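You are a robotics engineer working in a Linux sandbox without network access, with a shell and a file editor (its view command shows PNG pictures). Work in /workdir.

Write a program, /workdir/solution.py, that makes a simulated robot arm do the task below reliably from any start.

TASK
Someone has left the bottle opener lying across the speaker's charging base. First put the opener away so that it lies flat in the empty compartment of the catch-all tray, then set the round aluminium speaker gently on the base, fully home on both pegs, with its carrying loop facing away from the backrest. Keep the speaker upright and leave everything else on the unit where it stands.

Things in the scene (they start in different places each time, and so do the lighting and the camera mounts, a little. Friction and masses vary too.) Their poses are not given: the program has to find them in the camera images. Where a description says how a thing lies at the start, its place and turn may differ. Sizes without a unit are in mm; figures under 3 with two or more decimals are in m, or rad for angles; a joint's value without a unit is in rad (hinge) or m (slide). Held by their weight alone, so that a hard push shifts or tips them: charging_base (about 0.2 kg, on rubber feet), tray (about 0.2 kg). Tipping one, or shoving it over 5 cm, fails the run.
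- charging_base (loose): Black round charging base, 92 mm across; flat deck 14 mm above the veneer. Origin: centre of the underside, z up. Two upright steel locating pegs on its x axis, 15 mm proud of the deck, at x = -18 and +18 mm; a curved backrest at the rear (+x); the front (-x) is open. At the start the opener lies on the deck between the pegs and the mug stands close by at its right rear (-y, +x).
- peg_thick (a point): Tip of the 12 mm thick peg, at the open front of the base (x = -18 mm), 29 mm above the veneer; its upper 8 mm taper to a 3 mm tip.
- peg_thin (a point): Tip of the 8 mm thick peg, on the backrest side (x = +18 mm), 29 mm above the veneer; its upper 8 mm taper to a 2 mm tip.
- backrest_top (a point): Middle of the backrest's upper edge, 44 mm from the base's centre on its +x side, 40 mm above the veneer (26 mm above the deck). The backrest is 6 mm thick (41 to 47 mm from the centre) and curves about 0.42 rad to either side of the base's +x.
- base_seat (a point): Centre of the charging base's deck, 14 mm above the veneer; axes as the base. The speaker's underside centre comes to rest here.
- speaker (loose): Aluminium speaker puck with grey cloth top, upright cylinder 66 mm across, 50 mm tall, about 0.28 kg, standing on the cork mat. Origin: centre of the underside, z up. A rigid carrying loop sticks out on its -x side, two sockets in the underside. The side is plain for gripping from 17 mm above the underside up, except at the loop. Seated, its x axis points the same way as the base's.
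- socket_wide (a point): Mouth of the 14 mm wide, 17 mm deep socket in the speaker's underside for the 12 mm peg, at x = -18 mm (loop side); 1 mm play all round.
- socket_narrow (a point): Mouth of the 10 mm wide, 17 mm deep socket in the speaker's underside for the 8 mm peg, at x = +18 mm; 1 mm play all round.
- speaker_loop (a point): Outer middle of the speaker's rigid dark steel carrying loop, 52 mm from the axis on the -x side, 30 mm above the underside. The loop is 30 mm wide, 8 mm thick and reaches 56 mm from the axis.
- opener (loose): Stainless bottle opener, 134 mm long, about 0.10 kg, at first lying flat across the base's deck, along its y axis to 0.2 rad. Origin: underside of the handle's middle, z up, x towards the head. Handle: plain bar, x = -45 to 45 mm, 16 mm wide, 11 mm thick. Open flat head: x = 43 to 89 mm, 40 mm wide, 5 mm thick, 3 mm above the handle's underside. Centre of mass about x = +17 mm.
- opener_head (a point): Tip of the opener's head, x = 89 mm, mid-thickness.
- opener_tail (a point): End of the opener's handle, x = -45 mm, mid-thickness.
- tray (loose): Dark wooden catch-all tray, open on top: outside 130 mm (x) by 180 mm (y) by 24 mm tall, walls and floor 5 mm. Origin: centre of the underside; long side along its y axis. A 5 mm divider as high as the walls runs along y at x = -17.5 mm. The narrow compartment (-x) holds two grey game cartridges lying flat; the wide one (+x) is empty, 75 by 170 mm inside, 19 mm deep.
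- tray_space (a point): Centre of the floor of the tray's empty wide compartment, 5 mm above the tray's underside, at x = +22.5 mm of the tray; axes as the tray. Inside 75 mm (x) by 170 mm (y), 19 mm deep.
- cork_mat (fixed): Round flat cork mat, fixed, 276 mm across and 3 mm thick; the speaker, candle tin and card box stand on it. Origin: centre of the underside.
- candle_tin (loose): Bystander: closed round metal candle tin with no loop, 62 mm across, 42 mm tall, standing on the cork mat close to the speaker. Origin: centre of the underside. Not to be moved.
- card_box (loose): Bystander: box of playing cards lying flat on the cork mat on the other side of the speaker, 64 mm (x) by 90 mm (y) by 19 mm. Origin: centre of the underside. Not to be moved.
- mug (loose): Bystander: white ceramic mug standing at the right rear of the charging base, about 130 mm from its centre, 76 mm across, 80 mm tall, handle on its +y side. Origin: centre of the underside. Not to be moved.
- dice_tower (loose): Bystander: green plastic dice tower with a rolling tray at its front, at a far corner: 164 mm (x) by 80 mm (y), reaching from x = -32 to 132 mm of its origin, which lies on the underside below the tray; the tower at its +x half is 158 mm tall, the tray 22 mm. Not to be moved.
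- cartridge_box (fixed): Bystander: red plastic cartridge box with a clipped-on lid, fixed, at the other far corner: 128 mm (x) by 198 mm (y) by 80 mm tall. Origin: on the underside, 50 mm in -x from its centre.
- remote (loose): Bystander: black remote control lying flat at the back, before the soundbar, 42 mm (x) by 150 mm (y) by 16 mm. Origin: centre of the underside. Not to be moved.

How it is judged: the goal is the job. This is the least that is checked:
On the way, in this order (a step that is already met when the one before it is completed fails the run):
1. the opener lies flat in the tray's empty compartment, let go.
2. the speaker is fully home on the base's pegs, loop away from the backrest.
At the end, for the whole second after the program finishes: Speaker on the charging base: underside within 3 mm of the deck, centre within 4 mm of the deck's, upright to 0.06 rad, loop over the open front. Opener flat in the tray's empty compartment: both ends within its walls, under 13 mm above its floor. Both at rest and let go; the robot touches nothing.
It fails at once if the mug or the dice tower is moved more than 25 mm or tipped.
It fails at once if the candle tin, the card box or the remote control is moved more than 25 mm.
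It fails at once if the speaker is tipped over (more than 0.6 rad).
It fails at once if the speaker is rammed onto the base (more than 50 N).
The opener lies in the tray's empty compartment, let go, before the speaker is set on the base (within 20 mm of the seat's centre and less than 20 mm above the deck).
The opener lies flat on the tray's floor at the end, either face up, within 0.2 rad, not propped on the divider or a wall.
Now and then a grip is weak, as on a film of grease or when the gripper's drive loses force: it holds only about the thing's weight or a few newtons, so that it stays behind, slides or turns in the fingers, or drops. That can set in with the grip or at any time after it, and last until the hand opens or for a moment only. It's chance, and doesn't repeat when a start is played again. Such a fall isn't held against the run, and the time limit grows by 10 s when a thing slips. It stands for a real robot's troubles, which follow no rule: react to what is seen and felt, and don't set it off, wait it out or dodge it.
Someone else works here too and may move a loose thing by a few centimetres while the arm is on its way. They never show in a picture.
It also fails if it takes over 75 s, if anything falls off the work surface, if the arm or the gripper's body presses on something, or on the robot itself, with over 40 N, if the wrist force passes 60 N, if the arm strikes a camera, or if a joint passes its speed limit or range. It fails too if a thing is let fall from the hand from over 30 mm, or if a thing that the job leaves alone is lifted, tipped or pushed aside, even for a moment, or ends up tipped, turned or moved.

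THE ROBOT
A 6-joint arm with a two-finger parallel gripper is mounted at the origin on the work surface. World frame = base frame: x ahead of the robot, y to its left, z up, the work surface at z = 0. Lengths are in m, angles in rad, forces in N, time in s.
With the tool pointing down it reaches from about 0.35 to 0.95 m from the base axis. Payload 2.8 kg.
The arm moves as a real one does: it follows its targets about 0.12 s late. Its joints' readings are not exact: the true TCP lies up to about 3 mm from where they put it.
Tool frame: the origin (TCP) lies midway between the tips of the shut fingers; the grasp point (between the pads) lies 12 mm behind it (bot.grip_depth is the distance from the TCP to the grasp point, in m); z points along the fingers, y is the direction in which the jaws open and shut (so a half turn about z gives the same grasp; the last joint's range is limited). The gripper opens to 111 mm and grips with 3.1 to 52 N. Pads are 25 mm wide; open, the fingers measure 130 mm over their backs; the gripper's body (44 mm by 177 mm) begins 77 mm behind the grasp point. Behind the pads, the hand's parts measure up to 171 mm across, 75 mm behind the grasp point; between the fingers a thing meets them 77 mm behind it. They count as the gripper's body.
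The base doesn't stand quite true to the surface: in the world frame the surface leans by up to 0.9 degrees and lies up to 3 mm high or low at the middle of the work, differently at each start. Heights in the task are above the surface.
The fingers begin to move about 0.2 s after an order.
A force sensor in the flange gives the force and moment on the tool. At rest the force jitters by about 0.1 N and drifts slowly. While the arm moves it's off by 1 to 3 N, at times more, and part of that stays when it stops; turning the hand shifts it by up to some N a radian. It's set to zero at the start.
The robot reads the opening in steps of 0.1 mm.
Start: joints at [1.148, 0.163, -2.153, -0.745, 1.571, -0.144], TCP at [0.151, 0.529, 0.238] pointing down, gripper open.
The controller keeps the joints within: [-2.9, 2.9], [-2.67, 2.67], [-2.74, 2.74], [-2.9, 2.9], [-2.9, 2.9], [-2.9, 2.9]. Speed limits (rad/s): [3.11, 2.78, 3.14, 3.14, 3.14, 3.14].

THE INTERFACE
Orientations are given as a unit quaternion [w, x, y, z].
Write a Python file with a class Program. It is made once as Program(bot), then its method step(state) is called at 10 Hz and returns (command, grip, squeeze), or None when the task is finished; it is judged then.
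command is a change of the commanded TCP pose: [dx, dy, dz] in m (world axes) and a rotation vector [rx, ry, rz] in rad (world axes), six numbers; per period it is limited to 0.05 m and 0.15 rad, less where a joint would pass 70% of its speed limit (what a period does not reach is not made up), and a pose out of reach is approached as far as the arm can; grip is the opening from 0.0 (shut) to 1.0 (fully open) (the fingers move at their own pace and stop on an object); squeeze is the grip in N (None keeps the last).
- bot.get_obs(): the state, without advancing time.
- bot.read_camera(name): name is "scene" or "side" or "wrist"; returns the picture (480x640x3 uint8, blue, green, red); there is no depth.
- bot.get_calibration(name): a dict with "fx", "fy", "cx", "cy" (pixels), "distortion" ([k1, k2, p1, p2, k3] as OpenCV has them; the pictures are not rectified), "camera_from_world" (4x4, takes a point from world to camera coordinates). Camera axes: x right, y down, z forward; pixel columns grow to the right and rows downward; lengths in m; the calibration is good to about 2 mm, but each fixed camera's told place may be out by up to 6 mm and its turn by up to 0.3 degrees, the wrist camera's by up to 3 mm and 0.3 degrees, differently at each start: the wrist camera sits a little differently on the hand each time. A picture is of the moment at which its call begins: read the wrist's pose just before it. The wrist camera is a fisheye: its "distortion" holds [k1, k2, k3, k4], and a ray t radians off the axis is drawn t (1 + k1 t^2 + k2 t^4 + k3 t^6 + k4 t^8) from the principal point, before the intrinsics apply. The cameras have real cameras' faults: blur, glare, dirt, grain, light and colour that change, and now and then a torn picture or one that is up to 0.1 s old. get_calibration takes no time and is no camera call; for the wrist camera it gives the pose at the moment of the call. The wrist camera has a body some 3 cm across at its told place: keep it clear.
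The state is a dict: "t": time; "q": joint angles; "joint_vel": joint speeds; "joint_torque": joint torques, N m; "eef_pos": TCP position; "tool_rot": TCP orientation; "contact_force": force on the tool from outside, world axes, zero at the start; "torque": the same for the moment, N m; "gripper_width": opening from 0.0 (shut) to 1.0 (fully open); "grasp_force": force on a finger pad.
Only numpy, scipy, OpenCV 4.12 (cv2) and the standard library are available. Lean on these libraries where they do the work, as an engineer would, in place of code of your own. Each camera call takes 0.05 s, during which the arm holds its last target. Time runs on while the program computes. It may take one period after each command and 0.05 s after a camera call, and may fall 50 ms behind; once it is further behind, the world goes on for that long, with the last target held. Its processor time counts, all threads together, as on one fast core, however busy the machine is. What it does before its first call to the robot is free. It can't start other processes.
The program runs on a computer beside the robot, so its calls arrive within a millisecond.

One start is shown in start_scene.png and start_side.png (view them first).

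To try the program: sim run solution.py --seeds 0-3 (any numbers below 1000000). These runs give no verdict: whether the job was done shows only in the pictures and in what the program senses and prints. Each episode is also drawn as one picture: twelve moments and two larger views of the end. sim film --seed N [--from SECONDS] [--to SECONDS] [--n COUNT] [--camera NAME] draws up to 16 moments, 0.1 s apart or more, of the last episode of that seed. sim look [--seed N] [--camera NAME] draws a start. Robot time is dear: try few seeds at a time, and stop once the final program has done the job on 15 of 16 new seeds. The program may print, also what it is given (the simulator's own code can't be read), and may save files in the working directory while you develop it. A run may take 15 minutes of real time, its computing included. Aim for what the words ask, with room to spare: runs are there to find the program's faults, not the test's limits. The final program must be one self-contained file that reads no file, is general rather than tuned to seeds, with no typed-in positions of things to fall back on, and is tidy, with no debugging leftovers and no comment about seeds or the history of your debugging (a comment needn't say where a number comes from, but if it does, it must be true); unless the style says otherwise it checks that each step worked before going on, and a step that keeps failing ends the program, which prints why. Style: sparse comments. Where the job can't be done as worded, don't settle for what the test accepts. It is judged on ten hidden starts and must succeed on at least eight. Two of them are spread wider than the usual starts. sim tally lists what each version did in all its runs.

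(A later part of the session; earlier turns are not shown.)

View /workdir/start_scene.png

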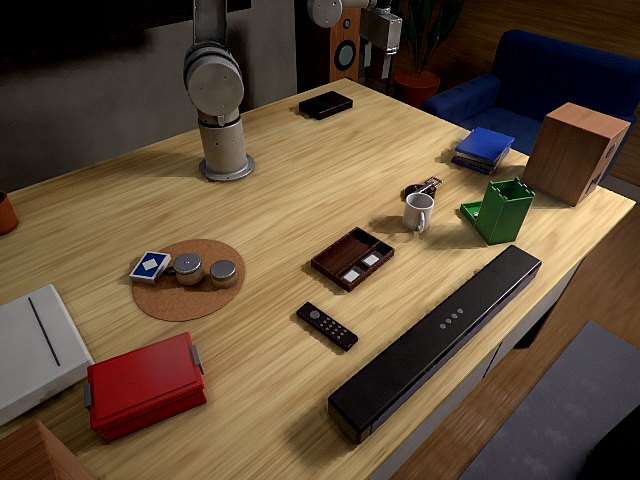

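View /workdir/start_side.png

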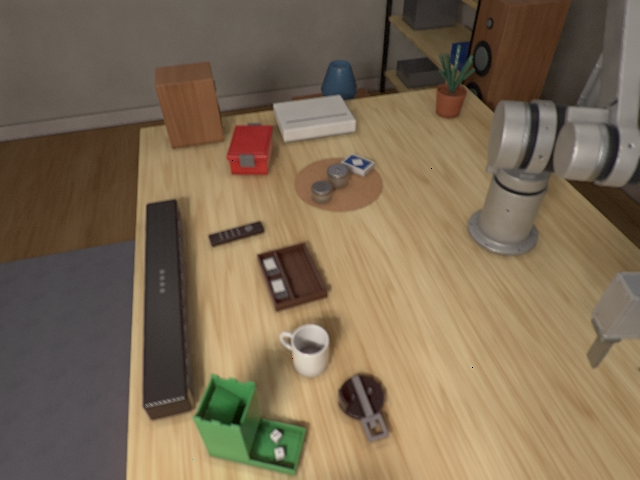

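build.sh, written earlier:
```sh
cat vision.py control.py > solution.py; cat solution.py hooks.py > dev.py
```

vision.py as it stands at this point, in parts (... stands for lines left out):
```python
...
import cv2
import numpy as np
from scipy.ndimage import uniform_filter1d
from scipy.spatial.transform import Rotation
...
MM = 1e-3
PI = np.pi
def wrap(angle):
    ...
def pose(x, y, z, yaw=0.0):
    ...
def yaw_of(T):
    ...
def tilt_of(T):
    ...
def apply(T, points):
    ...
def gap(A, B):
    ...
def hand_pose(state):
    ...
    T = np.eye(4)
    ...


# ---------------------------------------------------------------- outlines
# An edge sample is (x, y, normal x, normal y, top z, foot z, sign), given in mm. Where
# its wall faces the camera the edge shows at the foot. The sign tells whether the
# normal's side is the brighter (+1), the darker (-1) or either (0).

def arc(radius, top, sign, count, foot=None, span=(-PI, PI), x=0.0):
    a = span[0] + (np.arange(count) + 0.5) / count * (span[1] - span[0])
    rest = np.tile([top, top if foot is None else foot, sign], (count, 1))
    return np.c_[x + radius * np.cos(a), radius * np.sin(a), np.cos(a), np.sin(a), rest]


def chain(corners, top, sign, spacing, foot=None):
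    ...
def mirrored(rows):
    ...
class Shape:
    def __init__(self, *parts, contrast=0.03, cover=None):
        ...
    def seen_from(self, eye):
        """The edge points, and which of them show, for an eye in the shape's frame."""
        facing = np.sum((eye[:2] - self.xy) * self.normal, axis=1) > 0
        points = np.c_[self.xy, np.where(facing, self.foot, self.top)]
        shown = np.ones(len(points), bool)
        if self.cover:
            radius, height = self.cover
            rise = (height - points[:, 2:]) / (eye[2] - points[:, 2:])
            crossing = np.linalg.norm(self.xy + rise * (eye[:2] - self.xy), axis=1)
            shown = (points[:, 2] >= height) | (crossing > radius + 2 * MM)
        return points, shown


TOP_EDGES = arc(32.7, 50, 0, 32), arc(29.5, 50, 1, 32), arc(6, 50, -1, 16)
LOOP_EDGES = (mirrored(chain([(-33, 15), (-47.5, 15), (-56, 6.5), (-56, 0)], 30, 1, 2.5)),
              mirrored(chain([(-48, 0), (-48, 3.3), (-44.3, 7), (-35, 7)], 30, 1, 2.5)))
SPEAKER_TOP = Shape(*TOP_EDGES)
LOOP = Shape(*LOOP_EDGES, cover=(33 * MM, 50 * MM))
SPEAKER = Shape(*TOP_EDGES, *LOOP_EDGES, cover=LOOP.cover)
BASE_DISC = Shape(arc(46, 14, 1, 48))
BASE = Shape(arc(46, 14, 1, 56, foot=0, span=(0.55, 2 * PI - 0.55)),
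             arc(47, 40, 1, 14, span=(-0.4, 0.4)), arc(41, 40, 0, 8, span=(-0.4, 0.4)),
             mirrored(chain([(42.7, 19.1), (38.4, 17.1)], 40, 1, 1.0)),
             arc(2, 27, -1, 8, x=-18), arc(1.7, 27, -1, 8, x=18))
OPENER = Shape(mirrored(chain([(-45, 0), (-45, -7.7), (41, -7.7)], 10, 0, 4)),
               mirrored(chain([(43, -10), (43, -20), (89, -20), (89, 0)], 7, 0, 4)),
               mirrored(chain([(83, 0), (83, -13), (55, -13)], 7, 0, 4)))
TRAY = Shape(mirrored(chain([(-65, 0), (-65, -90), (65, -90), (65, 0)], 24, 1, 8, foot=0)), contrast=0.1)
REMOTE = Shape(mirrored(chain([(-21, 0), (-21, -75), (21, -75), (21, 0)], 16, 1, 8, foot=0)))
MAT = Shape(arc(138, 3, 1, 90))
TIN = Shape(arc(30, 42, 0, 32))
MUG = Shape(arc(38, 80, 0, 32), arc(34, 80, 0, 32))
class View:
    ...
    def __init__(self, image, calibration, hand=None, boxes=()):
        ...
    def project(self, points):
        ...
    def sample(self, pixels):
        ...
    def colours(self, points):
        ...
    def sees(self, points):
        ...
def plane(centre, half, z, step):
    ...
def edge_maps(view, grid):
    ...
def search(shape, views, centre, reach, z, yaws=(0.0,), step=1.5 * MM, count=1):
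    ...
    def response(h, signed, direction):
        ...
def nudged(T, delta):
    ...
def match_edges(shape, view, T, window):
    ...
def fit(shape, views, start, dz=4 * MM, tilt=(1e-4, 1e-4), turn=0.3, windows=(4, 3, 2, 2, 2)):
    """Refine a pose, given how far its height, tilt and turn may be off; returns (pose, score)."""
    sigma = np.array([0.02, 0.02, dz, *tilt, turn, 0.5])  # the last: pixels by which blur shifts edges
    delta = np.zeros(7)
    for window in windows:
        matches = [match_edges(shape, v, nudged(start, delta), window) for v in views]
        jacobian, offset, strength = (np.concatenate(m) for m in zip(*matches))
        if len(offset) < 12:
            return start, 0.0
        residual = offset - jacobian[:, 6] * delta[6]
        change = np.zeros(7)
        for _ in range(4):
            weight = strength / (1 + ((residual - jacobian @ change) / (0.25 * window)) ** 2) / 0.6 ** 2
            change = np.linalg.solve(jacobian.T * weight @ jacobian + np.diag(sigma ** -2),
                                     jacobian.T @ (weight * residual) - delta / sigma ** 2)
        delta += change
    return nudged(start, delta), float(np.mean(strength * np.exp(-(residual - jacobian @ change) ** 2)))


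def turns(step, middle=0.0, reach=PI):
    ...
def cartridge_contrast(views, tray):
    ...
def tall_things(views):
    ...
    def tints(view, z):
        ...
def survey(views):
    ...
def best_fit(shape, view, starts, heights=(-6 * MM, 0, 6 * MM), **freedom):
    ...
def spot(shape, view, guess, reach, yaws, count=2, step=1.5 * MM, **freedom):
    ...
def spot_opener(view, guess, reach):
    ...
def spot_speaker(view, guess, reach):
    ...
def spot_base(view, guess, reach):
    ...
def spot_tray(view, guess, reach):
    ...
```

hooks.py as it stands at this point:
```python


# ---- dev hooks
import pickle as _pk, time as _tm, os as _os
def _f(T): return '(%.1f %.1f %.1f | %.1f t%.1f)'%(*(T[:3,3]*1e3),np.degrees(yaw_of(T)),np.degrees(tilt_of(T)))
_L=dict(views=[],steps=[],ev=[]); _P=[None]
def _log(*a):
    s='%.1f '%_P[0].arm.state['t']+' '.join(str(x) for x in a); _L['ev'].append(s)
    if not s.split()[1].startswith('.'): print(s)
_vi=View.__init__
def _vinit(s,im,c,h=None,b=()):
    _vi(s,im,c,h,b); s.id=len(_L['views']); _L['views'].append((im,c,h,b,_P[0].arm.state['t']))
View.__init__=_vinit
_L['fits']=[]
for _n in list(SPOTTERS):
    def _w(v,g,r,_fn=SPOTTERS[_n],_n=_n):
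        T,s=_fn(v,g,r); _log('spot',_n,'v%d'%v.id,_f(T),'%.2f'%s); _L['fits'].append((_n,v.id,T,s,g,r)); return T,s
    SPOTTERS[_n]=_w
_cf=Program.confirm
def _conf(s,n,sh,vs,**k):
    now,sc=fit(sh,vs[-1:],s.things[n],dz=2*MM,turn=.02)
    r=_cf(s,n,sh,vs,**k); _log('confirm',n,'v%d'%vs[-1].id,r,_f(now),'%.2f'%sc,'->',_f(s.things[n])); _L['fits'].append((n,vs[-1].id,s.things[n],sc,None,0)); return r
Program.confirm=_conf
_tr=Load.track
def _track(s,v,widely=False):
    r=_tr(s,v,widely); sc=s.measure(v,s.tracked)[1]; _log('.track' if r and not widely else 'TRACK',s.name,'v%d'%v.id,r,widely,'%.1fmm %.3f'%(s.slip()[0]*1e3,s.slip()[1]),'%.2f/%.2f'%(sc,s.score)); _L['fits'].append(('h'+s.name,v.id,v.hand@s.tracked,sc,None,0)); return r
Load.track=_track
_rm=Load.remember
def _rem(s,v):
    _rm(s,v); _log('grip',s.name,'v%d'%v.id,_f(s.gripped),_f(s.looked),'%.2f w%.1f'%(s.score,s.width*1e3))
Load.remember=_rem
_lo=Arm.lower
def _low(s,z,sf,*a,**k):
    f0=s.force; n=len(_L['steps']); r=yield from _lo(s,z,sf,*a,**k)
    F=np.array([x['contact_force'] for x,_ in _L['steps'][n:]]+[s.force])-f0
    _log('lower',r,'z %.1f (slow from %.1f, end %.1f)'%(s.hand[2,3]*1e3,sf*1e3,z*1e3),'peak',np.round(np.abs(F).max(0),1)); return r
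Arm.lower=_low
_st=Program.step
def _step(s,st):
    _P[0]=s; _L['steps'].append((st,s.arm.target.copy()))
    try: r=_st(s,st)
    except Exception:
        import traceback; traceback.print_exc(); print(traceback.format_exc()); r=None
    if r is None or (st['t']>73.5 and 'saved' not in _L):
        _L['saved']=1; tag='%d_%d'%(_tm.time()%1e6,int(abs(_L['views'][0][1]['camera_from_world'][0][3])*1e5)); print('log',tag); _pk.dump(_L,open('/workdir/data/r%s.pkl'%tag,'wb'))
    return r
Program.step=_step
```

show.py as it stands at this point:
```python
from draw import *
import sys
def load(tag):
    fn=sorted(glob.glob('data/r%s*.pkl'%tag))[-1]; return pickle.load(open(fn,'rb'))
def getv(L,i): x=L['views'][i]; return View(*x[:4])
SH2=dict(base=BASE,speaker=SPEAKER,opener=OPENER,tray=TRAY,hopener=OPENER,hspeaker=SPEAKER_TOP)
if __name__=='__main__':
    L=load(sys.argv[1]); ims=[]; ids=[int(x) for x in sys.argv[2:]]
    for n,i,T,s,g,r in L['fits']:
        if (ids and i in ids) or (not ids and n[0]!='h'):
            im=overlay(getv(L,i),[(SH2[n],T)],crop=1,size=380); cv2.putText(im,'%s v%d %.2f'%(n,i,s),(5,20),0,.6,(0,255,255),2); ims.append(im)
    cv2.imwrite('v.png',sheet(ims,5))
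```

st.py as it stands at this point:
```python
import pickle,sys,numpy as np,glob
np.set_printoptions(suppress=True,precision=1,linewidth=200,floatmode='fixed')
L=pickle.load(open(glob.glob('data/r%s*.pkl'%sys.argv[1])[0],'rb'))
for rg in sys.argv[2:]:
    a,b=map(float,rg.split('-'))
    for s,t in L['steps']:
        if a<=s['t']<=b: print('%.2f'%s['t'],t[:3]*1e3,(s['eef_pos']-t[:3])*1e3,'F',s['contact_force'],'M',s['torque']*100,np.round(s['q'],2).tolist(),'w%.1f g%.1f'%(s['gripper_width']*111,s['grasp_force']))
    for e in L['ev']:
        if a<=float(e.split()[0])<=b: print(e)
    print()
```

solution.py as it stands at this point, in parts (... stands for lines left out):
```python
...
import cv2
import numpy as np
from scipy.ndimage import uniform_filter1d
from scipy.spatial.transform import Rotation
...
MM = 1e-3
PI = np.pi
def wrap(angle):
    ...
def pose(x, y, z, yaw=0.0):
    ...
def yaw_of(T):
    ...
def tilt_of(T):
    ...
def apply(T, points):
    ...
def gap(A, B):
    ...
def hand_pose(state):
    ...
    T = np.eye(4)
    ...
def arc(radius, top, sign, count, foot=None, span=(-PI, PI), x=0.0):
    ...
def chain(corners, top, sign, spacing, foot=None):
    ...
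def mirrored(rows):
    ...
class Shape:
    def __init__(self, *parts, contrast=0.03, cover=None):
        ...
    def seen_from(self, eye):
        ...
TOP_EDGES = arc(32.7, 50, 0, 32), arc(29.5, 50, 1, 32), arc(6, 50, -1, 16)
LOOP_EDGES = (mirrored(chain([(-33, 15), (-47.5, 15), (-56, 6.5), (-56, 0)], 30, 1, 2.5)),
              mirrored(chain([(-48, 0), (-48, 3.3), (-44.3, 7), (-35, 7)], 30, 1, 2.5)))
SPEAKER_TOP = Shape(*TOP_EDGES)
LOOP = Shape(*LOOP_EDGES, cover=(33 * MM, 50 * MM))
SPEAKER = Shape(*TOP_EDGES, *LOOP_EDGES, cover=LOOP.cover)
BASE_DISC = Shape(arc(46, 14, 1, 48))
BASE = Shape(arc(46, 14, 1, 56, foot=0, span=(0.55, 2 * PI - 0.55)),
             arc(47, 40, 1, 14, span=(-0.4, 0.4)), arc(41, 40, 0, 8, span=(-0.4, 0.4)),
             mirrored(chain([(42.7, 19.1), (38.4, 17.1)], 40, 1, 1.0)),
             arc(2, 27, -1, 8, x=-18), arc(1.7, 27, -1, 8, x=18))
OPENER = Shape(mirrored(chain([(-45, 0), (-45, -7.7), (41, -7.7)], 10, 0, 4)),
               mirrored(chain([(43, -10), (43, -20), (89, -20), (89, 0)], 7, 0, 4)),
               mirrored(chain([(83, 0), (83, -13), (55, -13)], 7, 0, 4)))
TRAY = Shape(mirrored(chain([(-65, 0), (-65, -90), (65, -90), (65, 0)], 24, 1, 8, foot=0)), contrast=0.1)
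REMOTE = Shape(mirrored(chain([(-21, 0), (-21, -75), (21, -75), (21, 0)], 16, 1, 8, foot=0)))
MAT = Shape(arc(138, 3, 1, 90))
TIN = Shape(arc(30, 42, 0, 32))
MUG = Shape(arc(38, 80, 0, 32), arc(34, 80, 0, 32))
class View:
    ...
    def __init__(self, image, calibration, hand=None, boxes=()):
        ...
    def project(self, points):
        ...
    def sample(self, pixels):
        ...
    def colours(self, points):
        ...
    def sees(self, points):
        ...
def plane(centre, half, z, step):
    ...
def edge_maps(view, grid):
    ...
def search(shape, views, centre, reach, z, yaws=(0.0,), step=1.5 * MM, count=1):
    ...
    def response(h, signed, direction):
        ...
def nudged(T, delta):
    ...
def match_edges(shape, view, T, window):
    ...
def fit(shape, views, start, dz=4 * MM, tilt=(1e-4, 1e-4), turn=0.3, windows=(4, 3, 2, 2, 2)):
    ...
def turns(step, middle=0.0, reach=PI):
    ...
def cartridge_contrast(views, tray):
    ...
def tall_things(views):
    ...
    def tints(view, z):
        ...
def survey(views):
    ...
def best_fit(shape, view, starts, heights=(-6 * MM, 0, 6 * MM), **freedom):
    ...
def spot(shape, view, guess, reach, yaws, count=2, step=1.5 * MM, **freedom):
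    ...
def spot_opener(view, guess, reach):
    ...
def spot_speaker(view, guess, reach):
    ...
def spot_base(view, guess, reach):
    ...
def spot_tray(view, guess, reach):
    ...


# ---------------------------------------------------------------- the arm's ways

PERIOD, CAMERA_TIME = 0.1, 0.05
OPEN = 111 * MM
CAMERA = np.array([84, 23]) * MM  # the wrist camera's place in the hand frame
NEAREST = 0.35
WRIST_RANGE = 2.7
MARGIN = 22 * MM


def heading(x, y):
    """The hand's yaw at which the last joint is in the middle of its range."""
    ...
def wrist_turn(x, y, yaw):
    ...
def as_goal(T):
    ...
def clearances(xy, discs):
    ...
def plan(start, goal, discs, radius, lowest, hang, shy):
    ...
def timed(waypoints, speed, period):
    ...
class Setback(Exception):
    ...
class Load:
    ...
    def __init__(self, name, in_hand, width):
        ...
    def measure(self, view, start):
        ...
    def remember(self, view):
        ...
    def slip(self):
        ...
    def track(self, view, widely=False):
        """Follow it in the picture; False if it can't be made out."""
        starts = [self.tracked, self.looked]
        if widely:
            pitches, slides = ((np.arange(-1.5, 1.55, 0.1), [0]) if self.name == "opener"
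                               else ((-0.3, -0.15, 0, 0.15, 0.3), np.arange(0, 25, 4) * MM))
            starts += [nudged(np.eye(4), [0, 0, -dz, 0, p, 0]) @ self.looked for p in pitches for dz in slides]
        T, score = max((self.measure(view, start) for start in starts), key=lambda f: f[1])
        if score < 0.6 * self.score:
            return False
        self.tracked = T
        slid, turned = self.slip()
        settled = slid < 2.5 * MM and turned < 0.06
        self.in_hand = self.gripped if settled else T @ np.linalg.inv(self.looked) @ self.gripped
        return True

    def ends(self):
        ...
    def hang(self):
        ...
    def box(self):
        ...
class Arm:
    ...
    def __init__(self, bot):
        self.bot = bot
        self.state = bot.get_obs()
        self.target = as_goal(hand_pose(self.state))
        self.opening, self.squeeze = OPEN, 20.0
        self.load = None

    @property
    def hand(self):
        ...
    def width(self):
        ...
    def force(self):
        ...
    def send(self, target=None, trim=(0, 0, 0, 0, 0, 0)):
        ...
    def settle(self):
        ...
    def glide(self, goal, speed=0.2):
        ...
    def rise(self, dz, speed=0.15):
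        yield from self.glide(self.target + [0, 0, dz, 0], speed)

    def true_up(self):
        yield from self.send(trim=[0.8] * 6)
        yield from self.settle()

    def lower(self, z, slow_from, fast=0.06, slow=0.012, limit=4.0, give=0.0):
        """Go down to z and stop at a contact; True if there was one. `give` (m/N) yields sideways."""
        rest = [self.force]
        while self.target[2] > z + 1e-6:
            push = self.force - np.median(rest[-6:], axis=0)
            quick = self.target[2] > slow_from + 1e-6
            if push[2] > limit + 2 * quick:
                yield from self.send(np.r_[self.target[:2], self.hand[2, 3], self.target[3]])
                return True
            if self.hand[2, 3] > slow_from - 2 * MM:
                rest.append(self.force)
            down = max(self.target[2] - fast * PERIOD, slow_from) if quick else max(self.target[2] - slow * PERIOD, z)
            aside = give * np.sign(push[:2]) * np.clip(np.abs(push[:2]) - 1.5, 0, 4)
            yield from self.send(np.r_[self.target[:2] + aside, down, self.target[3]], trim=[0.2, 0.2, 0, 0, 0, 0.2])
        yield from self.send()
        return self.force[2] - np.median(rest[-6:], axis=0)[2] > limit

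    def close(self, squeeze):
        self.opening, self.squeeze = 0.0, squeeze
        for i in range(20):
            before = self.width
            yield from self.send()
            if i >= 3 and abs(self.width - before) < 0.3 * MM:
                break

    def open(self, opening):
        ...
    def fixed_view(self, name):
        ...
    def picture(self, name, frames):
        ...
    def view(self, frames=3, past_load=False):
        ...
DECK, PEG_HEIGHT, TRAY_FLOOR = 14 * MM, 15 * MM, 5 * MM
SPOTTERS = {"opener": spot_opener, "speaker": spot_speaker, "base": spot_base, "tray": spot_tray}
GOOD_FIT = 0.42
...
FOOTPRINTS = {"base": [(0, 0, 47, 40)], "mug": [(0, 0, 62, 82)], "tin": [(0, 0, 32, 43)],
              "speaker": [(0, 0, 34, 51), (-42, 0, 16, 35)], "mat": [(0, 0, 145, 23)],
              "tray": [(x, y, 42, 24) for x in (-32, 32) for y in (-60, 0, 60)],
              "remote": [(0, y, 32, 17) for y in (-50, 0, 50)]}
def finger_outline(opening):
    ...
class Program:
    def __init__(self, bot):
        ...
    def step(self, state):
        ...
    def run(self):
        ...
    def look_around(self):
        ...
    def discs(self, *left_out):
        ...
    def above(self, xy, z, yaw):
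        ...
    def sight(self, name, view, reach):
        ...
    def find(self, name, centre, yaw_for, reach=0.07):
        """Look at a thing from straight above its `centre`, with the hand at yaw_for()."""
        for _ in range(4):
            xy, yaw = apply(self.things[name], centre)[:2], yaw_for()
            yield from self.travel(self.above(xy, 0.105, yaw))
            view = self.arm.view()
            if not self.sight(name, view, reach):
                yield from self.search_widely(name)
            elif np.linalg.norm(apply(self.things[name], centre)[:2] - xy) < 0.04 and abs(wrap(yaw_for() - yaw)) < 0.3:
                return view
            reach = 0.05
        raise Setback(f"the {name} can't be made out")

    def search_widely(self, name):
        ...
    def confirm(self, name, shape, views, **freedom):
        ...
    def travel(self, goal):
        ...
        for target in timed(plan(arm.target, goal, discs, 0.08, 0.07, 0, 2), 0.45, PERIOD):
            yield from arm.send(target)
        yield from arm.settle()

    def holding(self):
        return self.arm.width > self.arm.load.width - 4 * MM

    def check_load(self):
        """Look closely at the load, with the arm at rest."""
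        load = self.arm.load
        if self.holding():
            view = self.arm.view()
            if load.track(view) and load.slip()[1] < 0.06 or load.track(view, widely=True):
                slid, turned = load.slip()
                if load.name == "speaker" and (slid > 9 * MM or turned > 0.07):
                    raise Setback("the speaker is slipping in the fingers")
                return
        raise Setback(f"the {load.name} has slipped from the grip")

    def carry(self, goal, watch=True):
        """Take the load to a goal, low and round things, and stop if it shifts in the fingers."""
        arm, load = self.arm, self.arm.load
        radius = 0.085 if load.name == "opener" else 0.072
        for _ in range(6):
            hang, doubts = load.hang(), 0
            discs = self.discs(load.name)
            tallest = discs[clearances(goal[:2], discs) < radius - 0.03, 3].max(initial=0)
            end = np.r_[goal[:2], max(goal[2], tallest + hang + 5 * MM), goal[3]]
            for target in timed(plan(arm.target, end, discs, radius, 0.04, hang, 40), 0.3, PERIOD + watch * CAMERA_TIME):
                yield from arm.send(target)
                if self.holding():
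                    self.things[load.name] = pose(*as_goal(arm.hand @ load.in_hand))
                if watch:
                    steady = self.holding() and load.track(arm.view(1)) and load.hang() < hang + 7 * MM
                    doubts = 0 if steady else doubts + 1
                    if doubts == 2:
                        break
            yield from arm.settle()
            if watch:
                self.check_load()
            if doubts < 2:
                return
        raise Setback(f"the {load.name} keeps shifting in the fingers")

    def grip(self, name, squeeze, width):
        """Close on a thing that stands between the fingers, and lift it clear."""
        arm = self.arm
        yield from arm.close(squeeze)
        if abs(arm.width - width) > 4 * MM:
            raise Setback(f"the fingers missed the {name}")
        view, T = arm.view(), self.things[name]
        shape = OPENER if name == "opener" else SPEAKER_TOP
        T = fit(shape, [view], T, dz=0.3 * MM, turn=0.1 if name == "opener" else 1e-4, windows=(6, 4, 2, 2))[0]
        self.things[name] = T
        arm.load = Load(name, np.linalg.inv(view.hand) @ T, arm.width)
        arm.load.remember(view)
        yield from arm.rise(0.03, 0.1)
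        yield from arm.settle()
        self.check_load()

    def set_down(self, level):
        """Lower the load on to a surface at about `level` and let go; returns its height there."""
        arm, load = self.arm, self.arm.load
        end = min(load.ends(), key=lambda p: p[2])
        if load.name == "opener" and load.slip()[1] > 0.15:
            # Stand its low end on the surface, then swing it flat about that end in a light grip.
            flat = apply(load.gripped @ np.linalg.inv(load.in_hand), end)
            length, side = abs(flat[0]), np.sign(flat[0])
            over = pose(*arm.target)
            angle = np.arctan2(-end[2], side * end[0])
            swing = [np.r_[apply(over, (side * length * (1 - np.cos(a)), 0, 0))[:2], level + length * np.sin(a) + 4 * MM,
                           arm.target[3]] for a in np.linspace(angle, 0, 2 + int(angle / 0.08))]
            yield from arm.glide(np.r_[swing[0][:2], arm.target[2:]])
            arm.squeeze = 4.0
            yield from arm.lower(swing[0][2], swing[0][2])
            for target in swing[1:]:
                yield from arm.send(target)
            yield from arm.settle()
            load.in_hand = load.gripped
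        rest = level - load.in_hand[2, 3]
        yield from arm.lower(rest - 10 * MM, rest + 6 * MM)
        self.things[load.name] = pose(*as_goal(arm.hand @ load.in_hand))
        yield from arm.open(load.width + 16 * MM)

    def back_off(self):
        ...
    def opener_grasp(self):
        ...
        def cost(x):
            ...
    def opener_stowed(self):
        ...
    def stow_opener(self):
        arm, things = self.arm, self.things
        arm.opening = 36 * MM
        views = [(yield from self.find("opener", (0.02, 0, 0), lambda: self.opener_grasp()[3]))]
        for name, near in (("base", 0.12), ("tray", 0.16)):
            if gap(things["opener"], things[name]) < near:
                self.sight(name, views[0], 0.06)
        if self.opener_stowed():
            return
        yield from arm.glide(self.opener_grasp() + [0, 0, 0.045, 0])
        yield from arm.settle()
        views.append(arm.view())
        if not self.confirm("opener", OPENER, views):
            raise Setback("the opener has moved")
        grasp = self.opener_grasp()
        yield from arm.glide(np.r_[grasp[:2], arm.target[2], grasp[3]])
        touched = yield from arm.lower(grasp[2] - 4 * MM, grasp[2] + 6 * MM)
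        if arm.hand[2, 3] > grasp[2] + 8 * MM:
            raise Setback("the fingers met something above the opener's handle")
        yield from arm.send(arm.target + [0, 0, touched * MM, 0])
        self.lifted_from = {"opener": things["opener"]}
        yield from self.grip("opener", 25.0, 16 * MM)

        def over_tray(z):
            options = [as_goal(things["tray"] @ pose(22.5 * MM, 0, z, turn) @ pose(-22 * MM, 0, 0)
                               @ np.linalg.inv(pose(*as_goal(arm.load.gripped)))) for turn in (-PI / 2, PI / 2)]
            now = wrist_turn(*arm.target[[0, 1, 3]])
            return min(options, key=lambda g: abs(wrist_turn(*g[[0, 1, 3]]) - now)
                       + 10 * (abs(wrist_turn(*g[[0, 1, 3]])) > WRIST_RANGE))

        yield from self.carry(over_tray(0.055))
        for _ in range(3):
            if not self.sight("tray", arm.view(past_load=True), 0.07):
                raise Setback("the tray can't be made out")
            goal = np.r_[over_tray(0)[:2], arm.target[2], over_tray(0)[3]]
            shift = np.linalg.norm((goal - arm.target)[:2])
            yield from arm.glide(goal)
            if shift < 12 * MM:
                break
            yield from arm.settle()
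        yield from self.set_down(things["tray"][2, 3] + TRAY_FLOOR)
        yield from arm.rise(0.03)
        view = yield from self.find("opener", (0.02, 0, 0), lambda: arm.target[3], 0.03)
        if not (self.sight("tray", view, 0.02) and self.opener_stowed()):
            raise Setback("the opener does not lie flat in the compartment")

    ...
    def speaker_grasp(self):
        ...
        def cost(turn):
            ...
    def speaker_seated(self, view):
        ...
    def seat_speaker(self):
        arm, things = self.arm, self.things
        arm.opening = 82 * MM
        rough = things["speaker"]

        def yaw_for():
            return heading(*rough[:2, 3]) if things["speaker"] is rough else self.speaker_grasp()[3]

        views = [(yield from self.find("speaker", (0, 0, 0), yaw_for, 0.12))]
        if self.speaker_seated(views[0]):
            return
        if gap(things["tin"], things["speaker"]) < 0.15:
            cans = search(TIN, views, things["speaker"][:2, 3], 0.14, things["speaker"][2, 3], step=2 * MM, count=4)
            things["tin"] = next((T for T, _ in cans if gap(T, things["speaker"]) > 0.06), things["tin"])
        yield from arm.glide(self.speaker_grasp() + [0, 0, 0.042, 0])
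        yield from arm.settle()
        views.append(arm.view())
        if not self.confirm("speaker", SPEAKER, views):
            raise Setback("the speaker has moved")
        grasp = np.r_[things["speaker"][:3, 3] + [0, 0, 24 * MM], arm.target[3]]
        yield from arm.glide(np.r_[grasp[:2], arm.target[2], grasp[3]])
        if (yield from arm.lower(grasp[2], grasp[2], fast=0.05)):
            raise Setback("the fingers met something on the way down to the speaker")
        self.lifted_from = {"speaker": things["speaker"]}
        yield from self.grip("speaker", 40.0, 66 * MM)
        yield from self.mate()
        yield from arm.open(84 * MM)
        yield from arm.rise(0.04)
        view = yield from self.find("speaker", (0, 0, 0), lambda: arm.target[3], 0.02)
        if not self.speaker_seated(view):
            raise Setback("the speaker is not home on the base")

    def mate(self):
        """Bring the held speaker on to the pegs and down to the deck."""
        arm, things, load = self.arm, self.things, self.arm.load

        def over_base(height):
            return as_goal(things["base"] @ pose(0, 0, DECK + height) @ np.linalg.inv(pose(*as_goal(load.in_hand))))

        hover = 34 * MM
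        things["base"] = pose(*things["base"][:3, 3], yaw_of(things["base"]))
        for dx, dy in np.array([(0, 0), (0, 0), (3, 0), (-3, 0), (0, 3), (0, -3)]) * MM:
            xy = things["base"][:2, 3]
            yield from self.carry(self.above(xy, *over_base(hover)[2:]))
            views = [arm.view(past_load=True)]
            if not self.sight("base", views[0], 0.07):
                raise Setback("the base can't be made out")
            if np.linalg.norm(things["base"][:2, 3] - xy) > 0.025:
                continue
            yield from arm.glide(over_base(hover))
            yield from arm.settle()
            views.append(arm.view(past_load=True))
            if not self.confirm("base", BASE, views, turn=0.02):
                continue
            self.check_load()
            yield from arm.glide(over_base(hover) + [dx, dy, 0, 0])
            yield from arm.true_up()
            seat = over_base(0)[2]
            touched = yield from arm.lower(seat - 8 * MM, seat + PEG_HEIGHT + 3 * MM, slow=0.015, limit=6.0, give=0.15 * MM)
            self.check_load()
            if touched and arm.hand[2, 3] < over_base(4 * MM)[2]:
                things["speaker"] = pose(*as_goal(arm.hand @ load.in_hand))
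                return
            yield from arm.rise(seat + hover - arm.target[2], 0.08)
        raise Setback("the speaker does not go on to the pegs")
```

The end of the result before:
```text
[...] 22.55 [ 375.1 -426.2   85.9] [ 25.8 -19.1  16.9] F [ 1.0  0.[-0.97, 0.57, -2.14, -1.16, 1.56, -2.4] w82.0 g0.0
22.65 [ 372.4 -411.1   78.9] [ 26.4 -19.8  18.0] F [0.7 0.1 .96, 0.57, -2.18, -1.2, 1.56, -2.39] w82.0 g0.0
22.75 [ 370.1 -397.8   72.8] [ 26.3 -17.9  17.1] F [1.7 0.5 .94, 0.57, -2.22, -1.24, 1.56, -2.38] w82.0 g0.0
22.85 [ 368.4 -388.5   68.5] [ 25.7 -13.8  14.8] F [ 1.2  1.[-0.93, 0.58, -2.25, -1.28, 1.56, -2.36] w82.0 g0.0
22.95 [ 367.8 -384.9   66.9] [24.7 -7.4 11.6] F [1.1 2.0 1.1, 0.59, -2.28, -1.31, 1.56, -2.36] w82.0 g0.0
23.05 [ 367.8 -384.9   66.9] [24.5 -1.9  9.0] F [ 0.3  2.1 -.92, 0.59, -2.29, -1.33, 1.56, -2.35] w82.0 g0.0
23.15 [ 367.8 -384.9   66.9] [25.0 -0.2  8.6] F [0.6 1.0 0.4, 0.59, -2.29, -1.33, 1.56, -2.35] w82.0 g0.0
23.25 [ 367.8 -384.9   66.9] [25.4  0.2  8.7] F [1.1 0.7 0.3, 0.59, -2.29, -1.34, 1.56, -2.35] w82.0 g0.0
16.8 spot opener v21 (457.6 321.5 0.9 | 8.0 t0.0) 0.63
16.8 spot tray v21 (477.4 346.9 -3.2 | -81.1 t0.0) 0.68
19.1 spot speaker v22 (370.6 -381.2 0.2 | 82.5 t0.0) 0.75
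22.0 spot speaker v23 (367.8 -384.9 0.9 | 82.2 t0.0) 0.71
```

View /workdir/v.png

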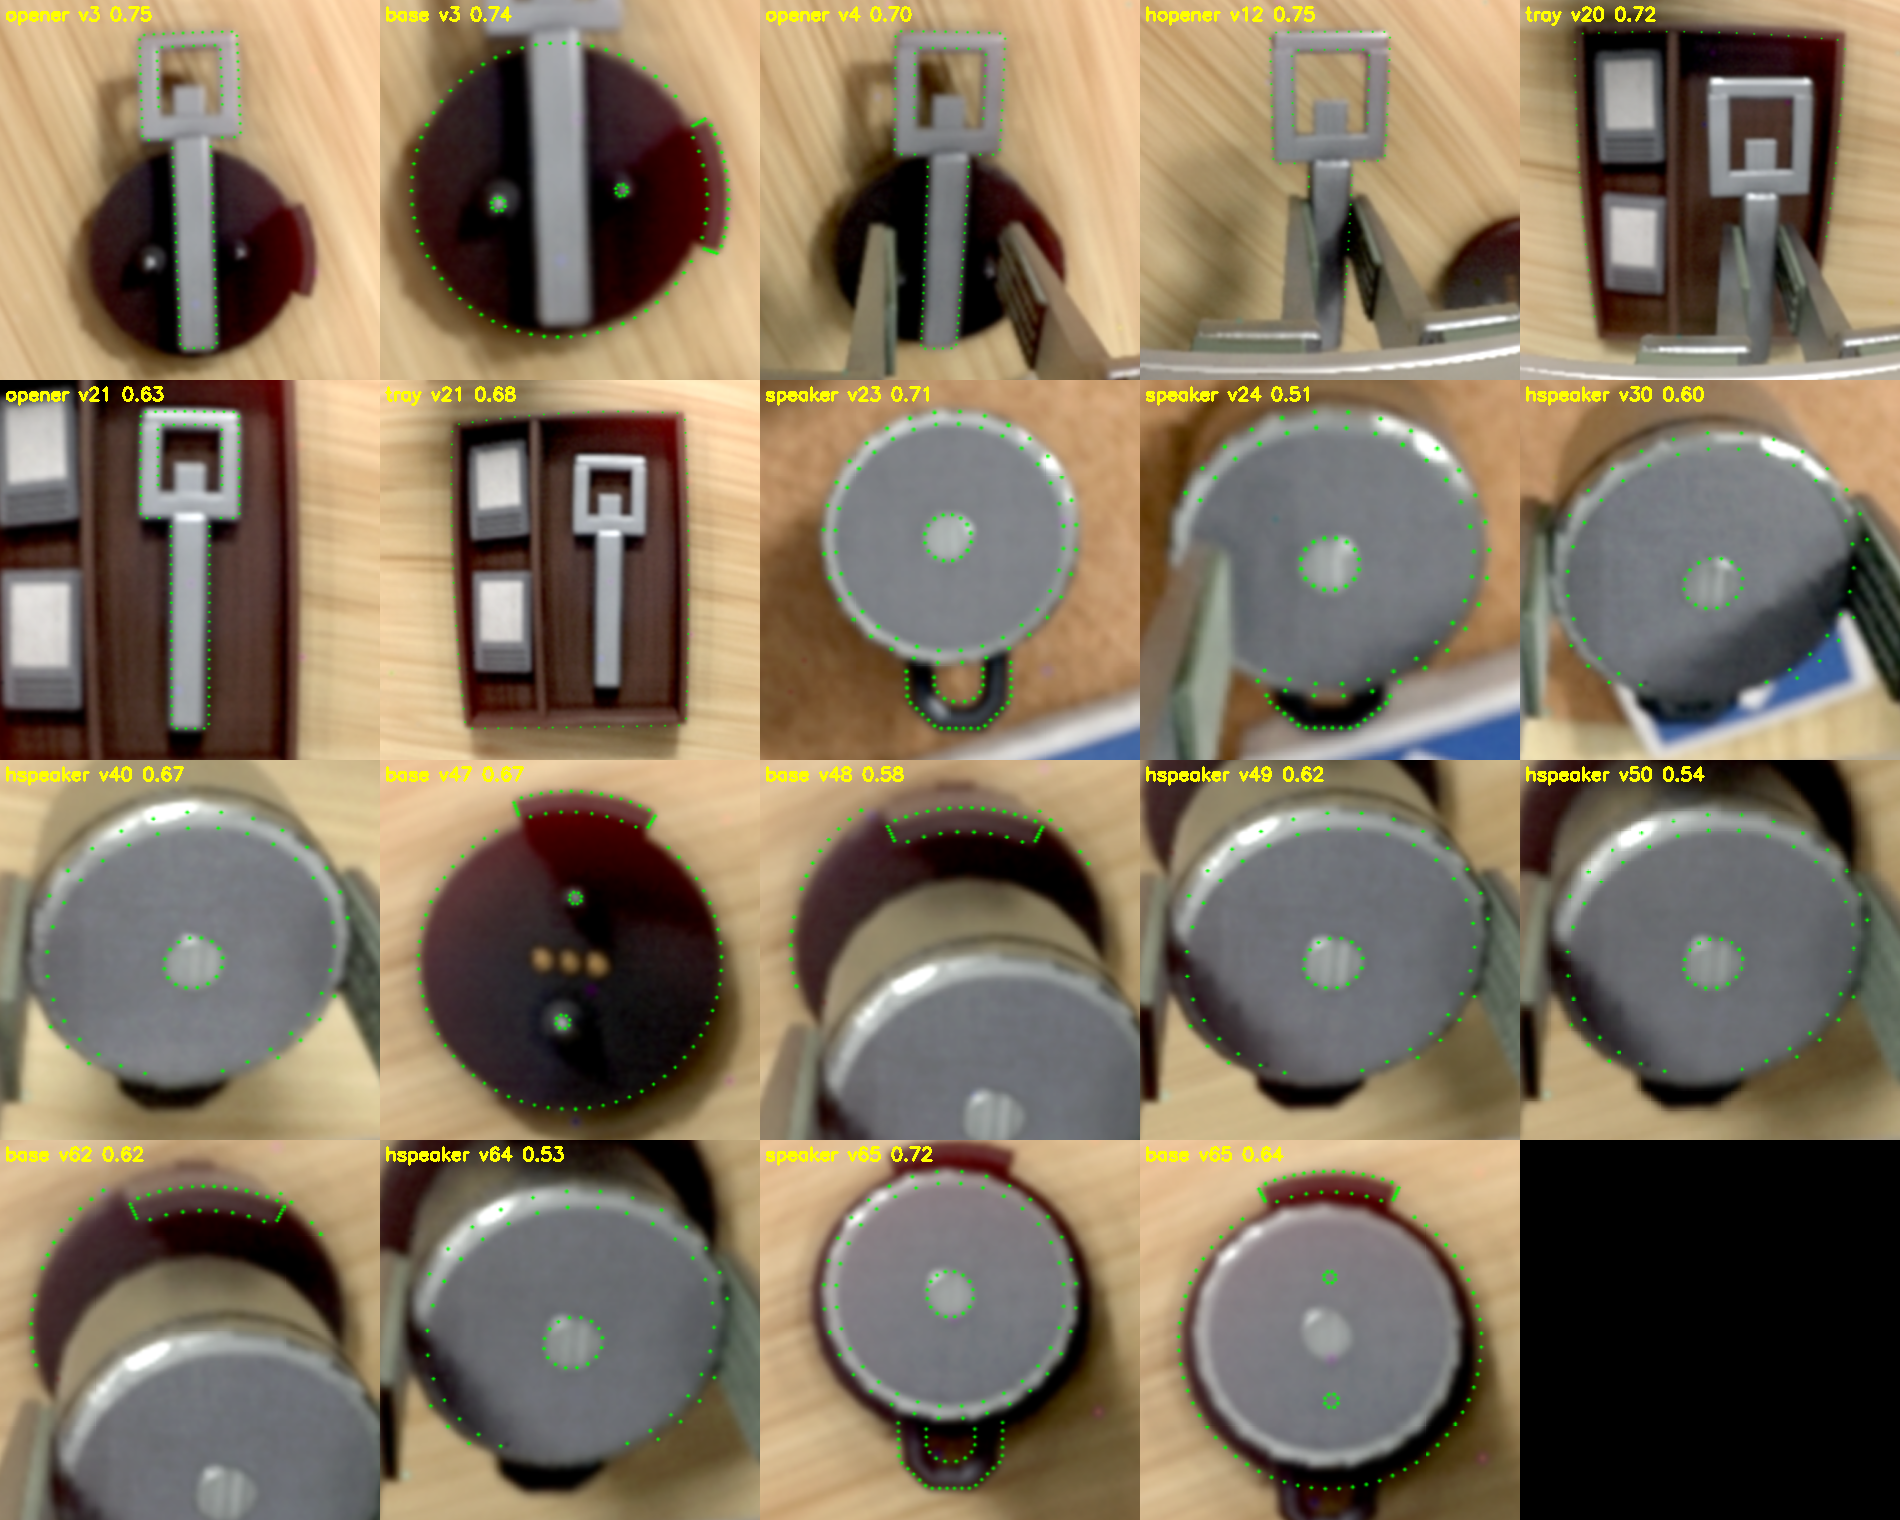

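```bash
cd /workdir; cat > k.py <<'E'
from show import *
from scipy.optimize import least_squares
L=load('223570'); P=np.array([s['eef_pos'] for s,_ in L['steps']]); q=np.array([s['q'] for s,_ in L['steps']])
r2=P[:,0]**2+P[:,1]**2-.08**2
A=np.c_[np.sqrt(r2),P[:,2]]
f_=lambda p,A,q3:(A[:,0]-p[0])**2+(A[:,1]-p[1])**2-p[2]-p[3]*np.cos(q3+p[4])
s=least_squares(lambda p:f_(p,A,q[:,2]),[0,0,.5,.5,0]);print(s.x.round(4).tolist(),np.abs(s.fun).max())
p=s.x
for z in (0,.03,.06,.1,.2): print(z,np.sqrt((p[0]+np.sqrt(p[2]+p[3]*np.cos(-2.74+p[4])-(z-p[1])**2))**2+.08**2))
v=getv(L,21)
for x in (.025,.022,.02,.018): print(x,v.project(apply(v.hand,np.array([[x,0,.087],[x,0,.089]]))))
print(v.image[365:385,345].mean(1))
E
python3 k.py
python3 - <<'E'
s=open('/workdir/vision.py').read()
s=s.replace("span=(-PI, PI), x=0.0):","span=(-PI, PI), x=0.0, y=0.0):").replace("x + radius * np.cos(a), radius * np.sin(a)","x + radius * np.cos(a), y + radius * np.sin(a)")
s=s.replace("arc(1.7, 27, -1, 8, x=18))","arc(1.7, 27, -1, 8, x=18),\n             *(arc(3, 14.5, -1, 5, y=y) for y in (-8.5, 0, 8.5)))")
open('/workdir/vision.py','w').write(s)

s=open('/workdir/control.py').read()
s=s.replace("NEAREST = 0.35","NEAREST = 0.4  # keeps the elbow off its limit")
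s=s.replace("""                break

    def glide""","""                break
        if np.linalg.norm(self.hand[:3, 3] - self.target[:3]) > 4 * MM:
            self.target = as_goal(self.hand)  # the controller dropped part of the way

    def glide""")
a=s.index("    def lower("); b=s.index("    def close(")
s=s[:a]+'''    def lower(self, z, slow_from, slow=0.007, limit=3.0):
        """Go down to z, slowly from `slow_from`. At a contact, ease off and return its force."""
        rest, overrun = [self.force], 0
        while overrun < 2:
            push = self.force - np.median(rest[-6:], axis=0)
            quick = self.target[2] > slow_from + 1e-6
            if push[2] > limit + 2 * quick:
                self.touched_at = self.hand[2, 3]
                yield from self.send(np.r_[self.target[:2], self.touched_at + 0.5 * MM, self.target[3]])
                return push
            if self.hand[2, 3] > slow_from - 2 * MM:
                rest.append(self.force)
            overrun += self.target[2] <= z
            down = max(self.target[2] - 0.05 * PERIOD, slow_from) if quick else max(self.target[2] - slow * PERIOD, z)
            yield from self.send(np.r_[self.target[:2], down, self.target[3]], trim=[0.15, 0.15, 0, 0, 0, 0.15])
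        return None

'''+s[b:]
s=s.replace("        self.load = None\n\n    @property","        self.load = self.touched_at = None\n\n    @property")
s=s.replace('''        touched = yield from arm.lower(grasp[2] - 4 * MM, grasp[2] + 6 * MM)
''','''        yield from arm.lower(grasp[2] - 5 * MM, grasp[2] + 6 * MM)
''').replace("        yield from arm.send(arm.target + [0, 0, touched * MM, 0])\n","        yield from arm.rise(1.5 * MM)\n")
s=s.replace("if (yield from arm.lower(grasp[2], grasp[2], fast=0.05)):","if (yield from arm.lower(grasp[2], grasp[2], limit=5.0)) is not None:")
s=s.replace("yield from arm.lower(rest - 10 * MM, rest + 6 * MM)","yield from arm.lower(rest - 12 * MM, rest + 7 * MM)")
a=s.index("        yield from self.carry(over_tray(0.055))"); b=s.index('        yield from self.set_down(things["tray"]')
s=s[:a]+'''        for _ in range(4):
            if (yield from self.hover_over("tray", TRAY, (22.5 * MM, 0, 0), lambda: over_tray(0.055))):
                break
        else:
            raise Setback("the tray does not stay put")
'''+s[b:]
s=s.replace('''    def grip(self''','''    def hover_over(self, name, shape, centre, goal):
        """Measure a thing from above and again from goal(), with the load in hand; False if it moved."""
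        arm = self.arm
        xy = apply(self.things[name], centre)[:2]
        yield from self.carry(self.above(xy, *goal()[2:]))
        views = [arm.view(past_load=True)]
        if not self.sight(name, views[0], 0.07):
            raise Setback(f"the {name} can't be made out")
        if np.linalg.norm(apply(self.things[name], centre)[:2] - xy) > 0.03:
            return False
        yield from arm.glide(np.r_[goal()[:2], max(goal()[2], arm.target[2]), goal()[3]])
        yield from arm.settle()
        views.append(arm.view(past_load=True))
        if not self.confirm(name, shape, views, turn=0.02):
            return False
        self.check_load(views[1])
        yield from arm.glide(goal() + [0, 0, max(0, arm.load.hang() + arm.load.gripped[2, 3]), 0])
        return True

    def grip(self''')
a=s.index("        hover = 34 * MM")
s=s[:a]+'''        hover = 34 * MM
        for miss in np.array([(0, 0), (0, 0), (3, 0), (-3, 0), (0, 3), (0, -3)]) * MM:
            if not (yield from self.hover_over("base", BASE, (0, 0, 0), lambda: over_base(hover) + [*miss, 0, 0])):
                continue
            yield from arm.true_up()
            seat = over_base(0)[2]
            for _ in range(4):
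                push = yield from arm.lower(seat - 8 * MM, seat + PEG_HEIGHT + 4 * MM, slow=0.009, limit=5.5)
                self.check_load()
                if push is None:
                    break
                if arm.touched_at < over_base(3.5 * MM)[2]:
                    things["speaker"] = pose(*as_goal(arm.hand @ load.in_hand))
                    return
                if np.linalg.norm(push[:2]) < 0.2 * push[2]:
                    break
                # A peg's taper is pushing the speaker the way it has to go.
                yield from arm.glide(arm.target + np.r_[1.5 * MM * push[:2] / np.linalg.norm(push[:2]), 1.5 * MM, 0])
                yield from arm.settle()
            yield from arm.rise(seat + hover - arm.target[2], 0.08)
        raise Setback("the speaker does not go on to the pegs")
'''
s=s.replace('''    def check_load(self):''','''    def check_load(self, view=None):''').replace('''            view = self.arm.view()
            if load.track(view) and''','''            view = View(view.raw, view.calibration, view.hand, view.boxes[:3]) if view else self.arm.view()
            if load.track(view) and''')
s=s.replace("self.check_load(views[1])","self.check_load()").replace("def check_load(self, view=None)","def check_load(self)").replace("View(view.raw, view.calibration, view.hand, view.boxes[:3]) if view else ","")
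s=s.replace('''        self.tracked = T
        slid, turned = self.slip()
        settled = slid < 2.5 * MM and turned < 0.06
        self.in_hand = self.gripped if settled else T @ np.linalg.inv(self.looked) @ self.gripped
''','''        points = np.c_[self.shape.xy, self.shape.top]
        now, then = (view.project(apply(view.hand @ P, points)) for P in (T, self.looked))
        self.tracked = T if np.linalg.norm(now - then, axis=1).mean() > 1.3 else self.looked
        self.in_hand = self.tracked @ np.linalg.inv(self.looked) @ self.gripped
''')
open('/workdir/control.py','w').write(s)

s=open('/workdir/hooks.py').read()
s=s.replace("_log('lower',r,","_log('lower',r if r is None else np.round(r,1),")
a=s.index("    if r is None or (st")
s=s[:a]+'''    if 'f' not in _M:
        _M['n']={k:0 for k in _L}; tag='%d'%int(abs(s.arm.bot.get_calibration('scene')['camera_from_world'][0][3])*1e6); tag='%d_%s'%(_tm.time()%1e6,tag); print('log',tag); _M['f']=open('/workdir/data/r%s.pkl'%tag,'wb')
    _pk.dump({k:_L[k][_M['n'][k]:] for k in _L},_M['f']); _M['f'].flush(); _M['n']={k:len(_L[k]) for k in _L}
    return r
_M={}
Program.step=_step
'''
open('/workdir/hooks.py','w').write(s)
s=open('/workdir/show.py').read()
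s=s.replace("fn=sorted(glob.glob('data/r%s*.pkl'%tag))[-1]; return pickle.load(open(fn,'rb'))","""fh=open(sorted(glob.glob('data/r*%s*.pkl'%tag))[-1],'rb'); L={}
    while True:
        try: d=pickle.load(fh)
        except Exception: return L
        for k in d:
            if k!='saved': L.setdefault(k,[]).extend(d[k])""")
open('/workdir/show.py','w').write(s)
s=open('/workdir/st.py').read()
s=s.replace("import pickle,sys,numpy as np,glob","from show import *").replace("L=pickle.load(open(glob.glob('data/r%s*.pkl'%sys.argv[1])[0],'rb'))","L=load(sys.argv[1])").replace("np.round(s['q'],2).tolist(),","")
open('/workdir/st.py','w').write(s)
E
sh build.sh; sim run dev.py --seeds 0,2,3,4
```

```text
[0.2251, 0.0675, 0.2815, 0.2842, 0.0272] 0.005016270581439164
0 0.3698303275842048
0.03 0.3806981076683548
0.06 0.3851122716610705
0.1 0.3818415129891618
0.2 0.30958369754989684
0.025 [[382.  348.7]
 [383.1 351.8]]
0.022 [[381.1 354.6]
 [382.1 357.8]]
0.02 [[380.5 358.4]
 [381.4 361.6]]
0.018 [[379.8 362.1]
 [380.8 365.3]]
[ 68.1  68.8  69.7  71.4  72.3  71.1  68.6  66.   63.5  63.5  64.6  65.4  66.   66.4  66.9  70.3  86.  120.2 154.9 144.7]
seed 0: stopped at 8.28 s: the force at the wrist passed 60 N (8.28 s, 0.82 s of it while the program computed)
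  peaks (forces smoothed over 0.04 s; joint_speed as a share of its limit): {'wrist_N': 62.26, 'joint_speed': 0.42}
  printed:
    log 223688_325527
    5.9 spot opener v3 (546.5 -67.3 -3.2 | 115.2 t8.1) 0.74
    5.9 spot base v3 (550.6 -72.9 0.5 | 21.7 t0.0) 0.67
    7.4 confirm opener v4 True (549.2 -66.0 -0.7 | 116.0 t8.1) 0.54 -> (546.5 -67.3 -3.5 | 115.0 t8.1)
seed 2: stopped at 7.30 s: the force at the wrist passed 60 N (7.3 s, 0.48 s of it while the program computed)
  peaks (forces smoothed over 0.04 s; joint_speed as a share of its limit): {'wrist_N': 60.14, 'joint_speed': 0.51}
  printed:
    log 223702_321462
    4.7 spot opener v3 (509.9 -294.4 1.5 | 85.7 t0.0) 0.66
    4.7 spot base v3 (509.2 -298.2 -6.6 | -12.0 t0.0) 0.67
    6.2 confirm opener v4 True (510.3 -294.7 2.2 | 85.6 t0.0) 0.70 -> (510.2 -294.6 2.4 | 85.7 t0.0)
seed 3: stopped at 8.01 s: the force at the wrist passed 60 N (8.01 s, 0.51 s of it while the program computed)
  peaks (forces smoothed over 0.04 s; joint_speed as a share of its limit): {'wrist_N': 60.03, 'joint_speed': 0.39}; upsets: ['tray was moved 25 mm at 0.8 s']
  printed:
    log 223702_320813
    5.6 spot opener v3 (469.5 53.7 -15.1 | 90.7 t10.6) 0.80
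    5.6 spot base v3 (470.3 45.1 -5.0 | 4.7 t0.0) 0.67
    7.3 confirm opener v4 True (473.1 53.4 -11.2 | 92.1 t10.6) 0.60 -> (469.5 53.5 -15.0 | 90.7 t10.6)
seed 4: stopped at 7.37 s: the force at the wrist passed 60 N (7.37 s, 0.78 s of it while the program computed)
  peaks (forces smoothed over 0.04 s; joint_speed as a share of its limit): {'wrist_N': 63.36, 'joint_speed': 0.51}
  printed:
    log 223703_323049
    4.9 spot opener v3 (517.4 -339.4 -4.5 | 73.3 t10.6) 0.79
    4.9 spot base v3 (512.8 -353.0 -1.2 | -22.9 t0.0) 0.68
    6.5 confirm opener v4 True (519.6 -341.3 -2.4 | 74.6 t10.6) 0.66 -> (517.3 -340.5 -0.3 | 73.1 t10.6)
seed 0 drawn, picture: /workdir/pics/film_18_0.png
seed 2 drawn, picture: /workdir/pics/film_18_2.png
seed 3 drawn, picture: /workdir/pics/film_18_3.png
seed 4 drawn, picture: /workdir/pics/film_18_4.png
4 run
```

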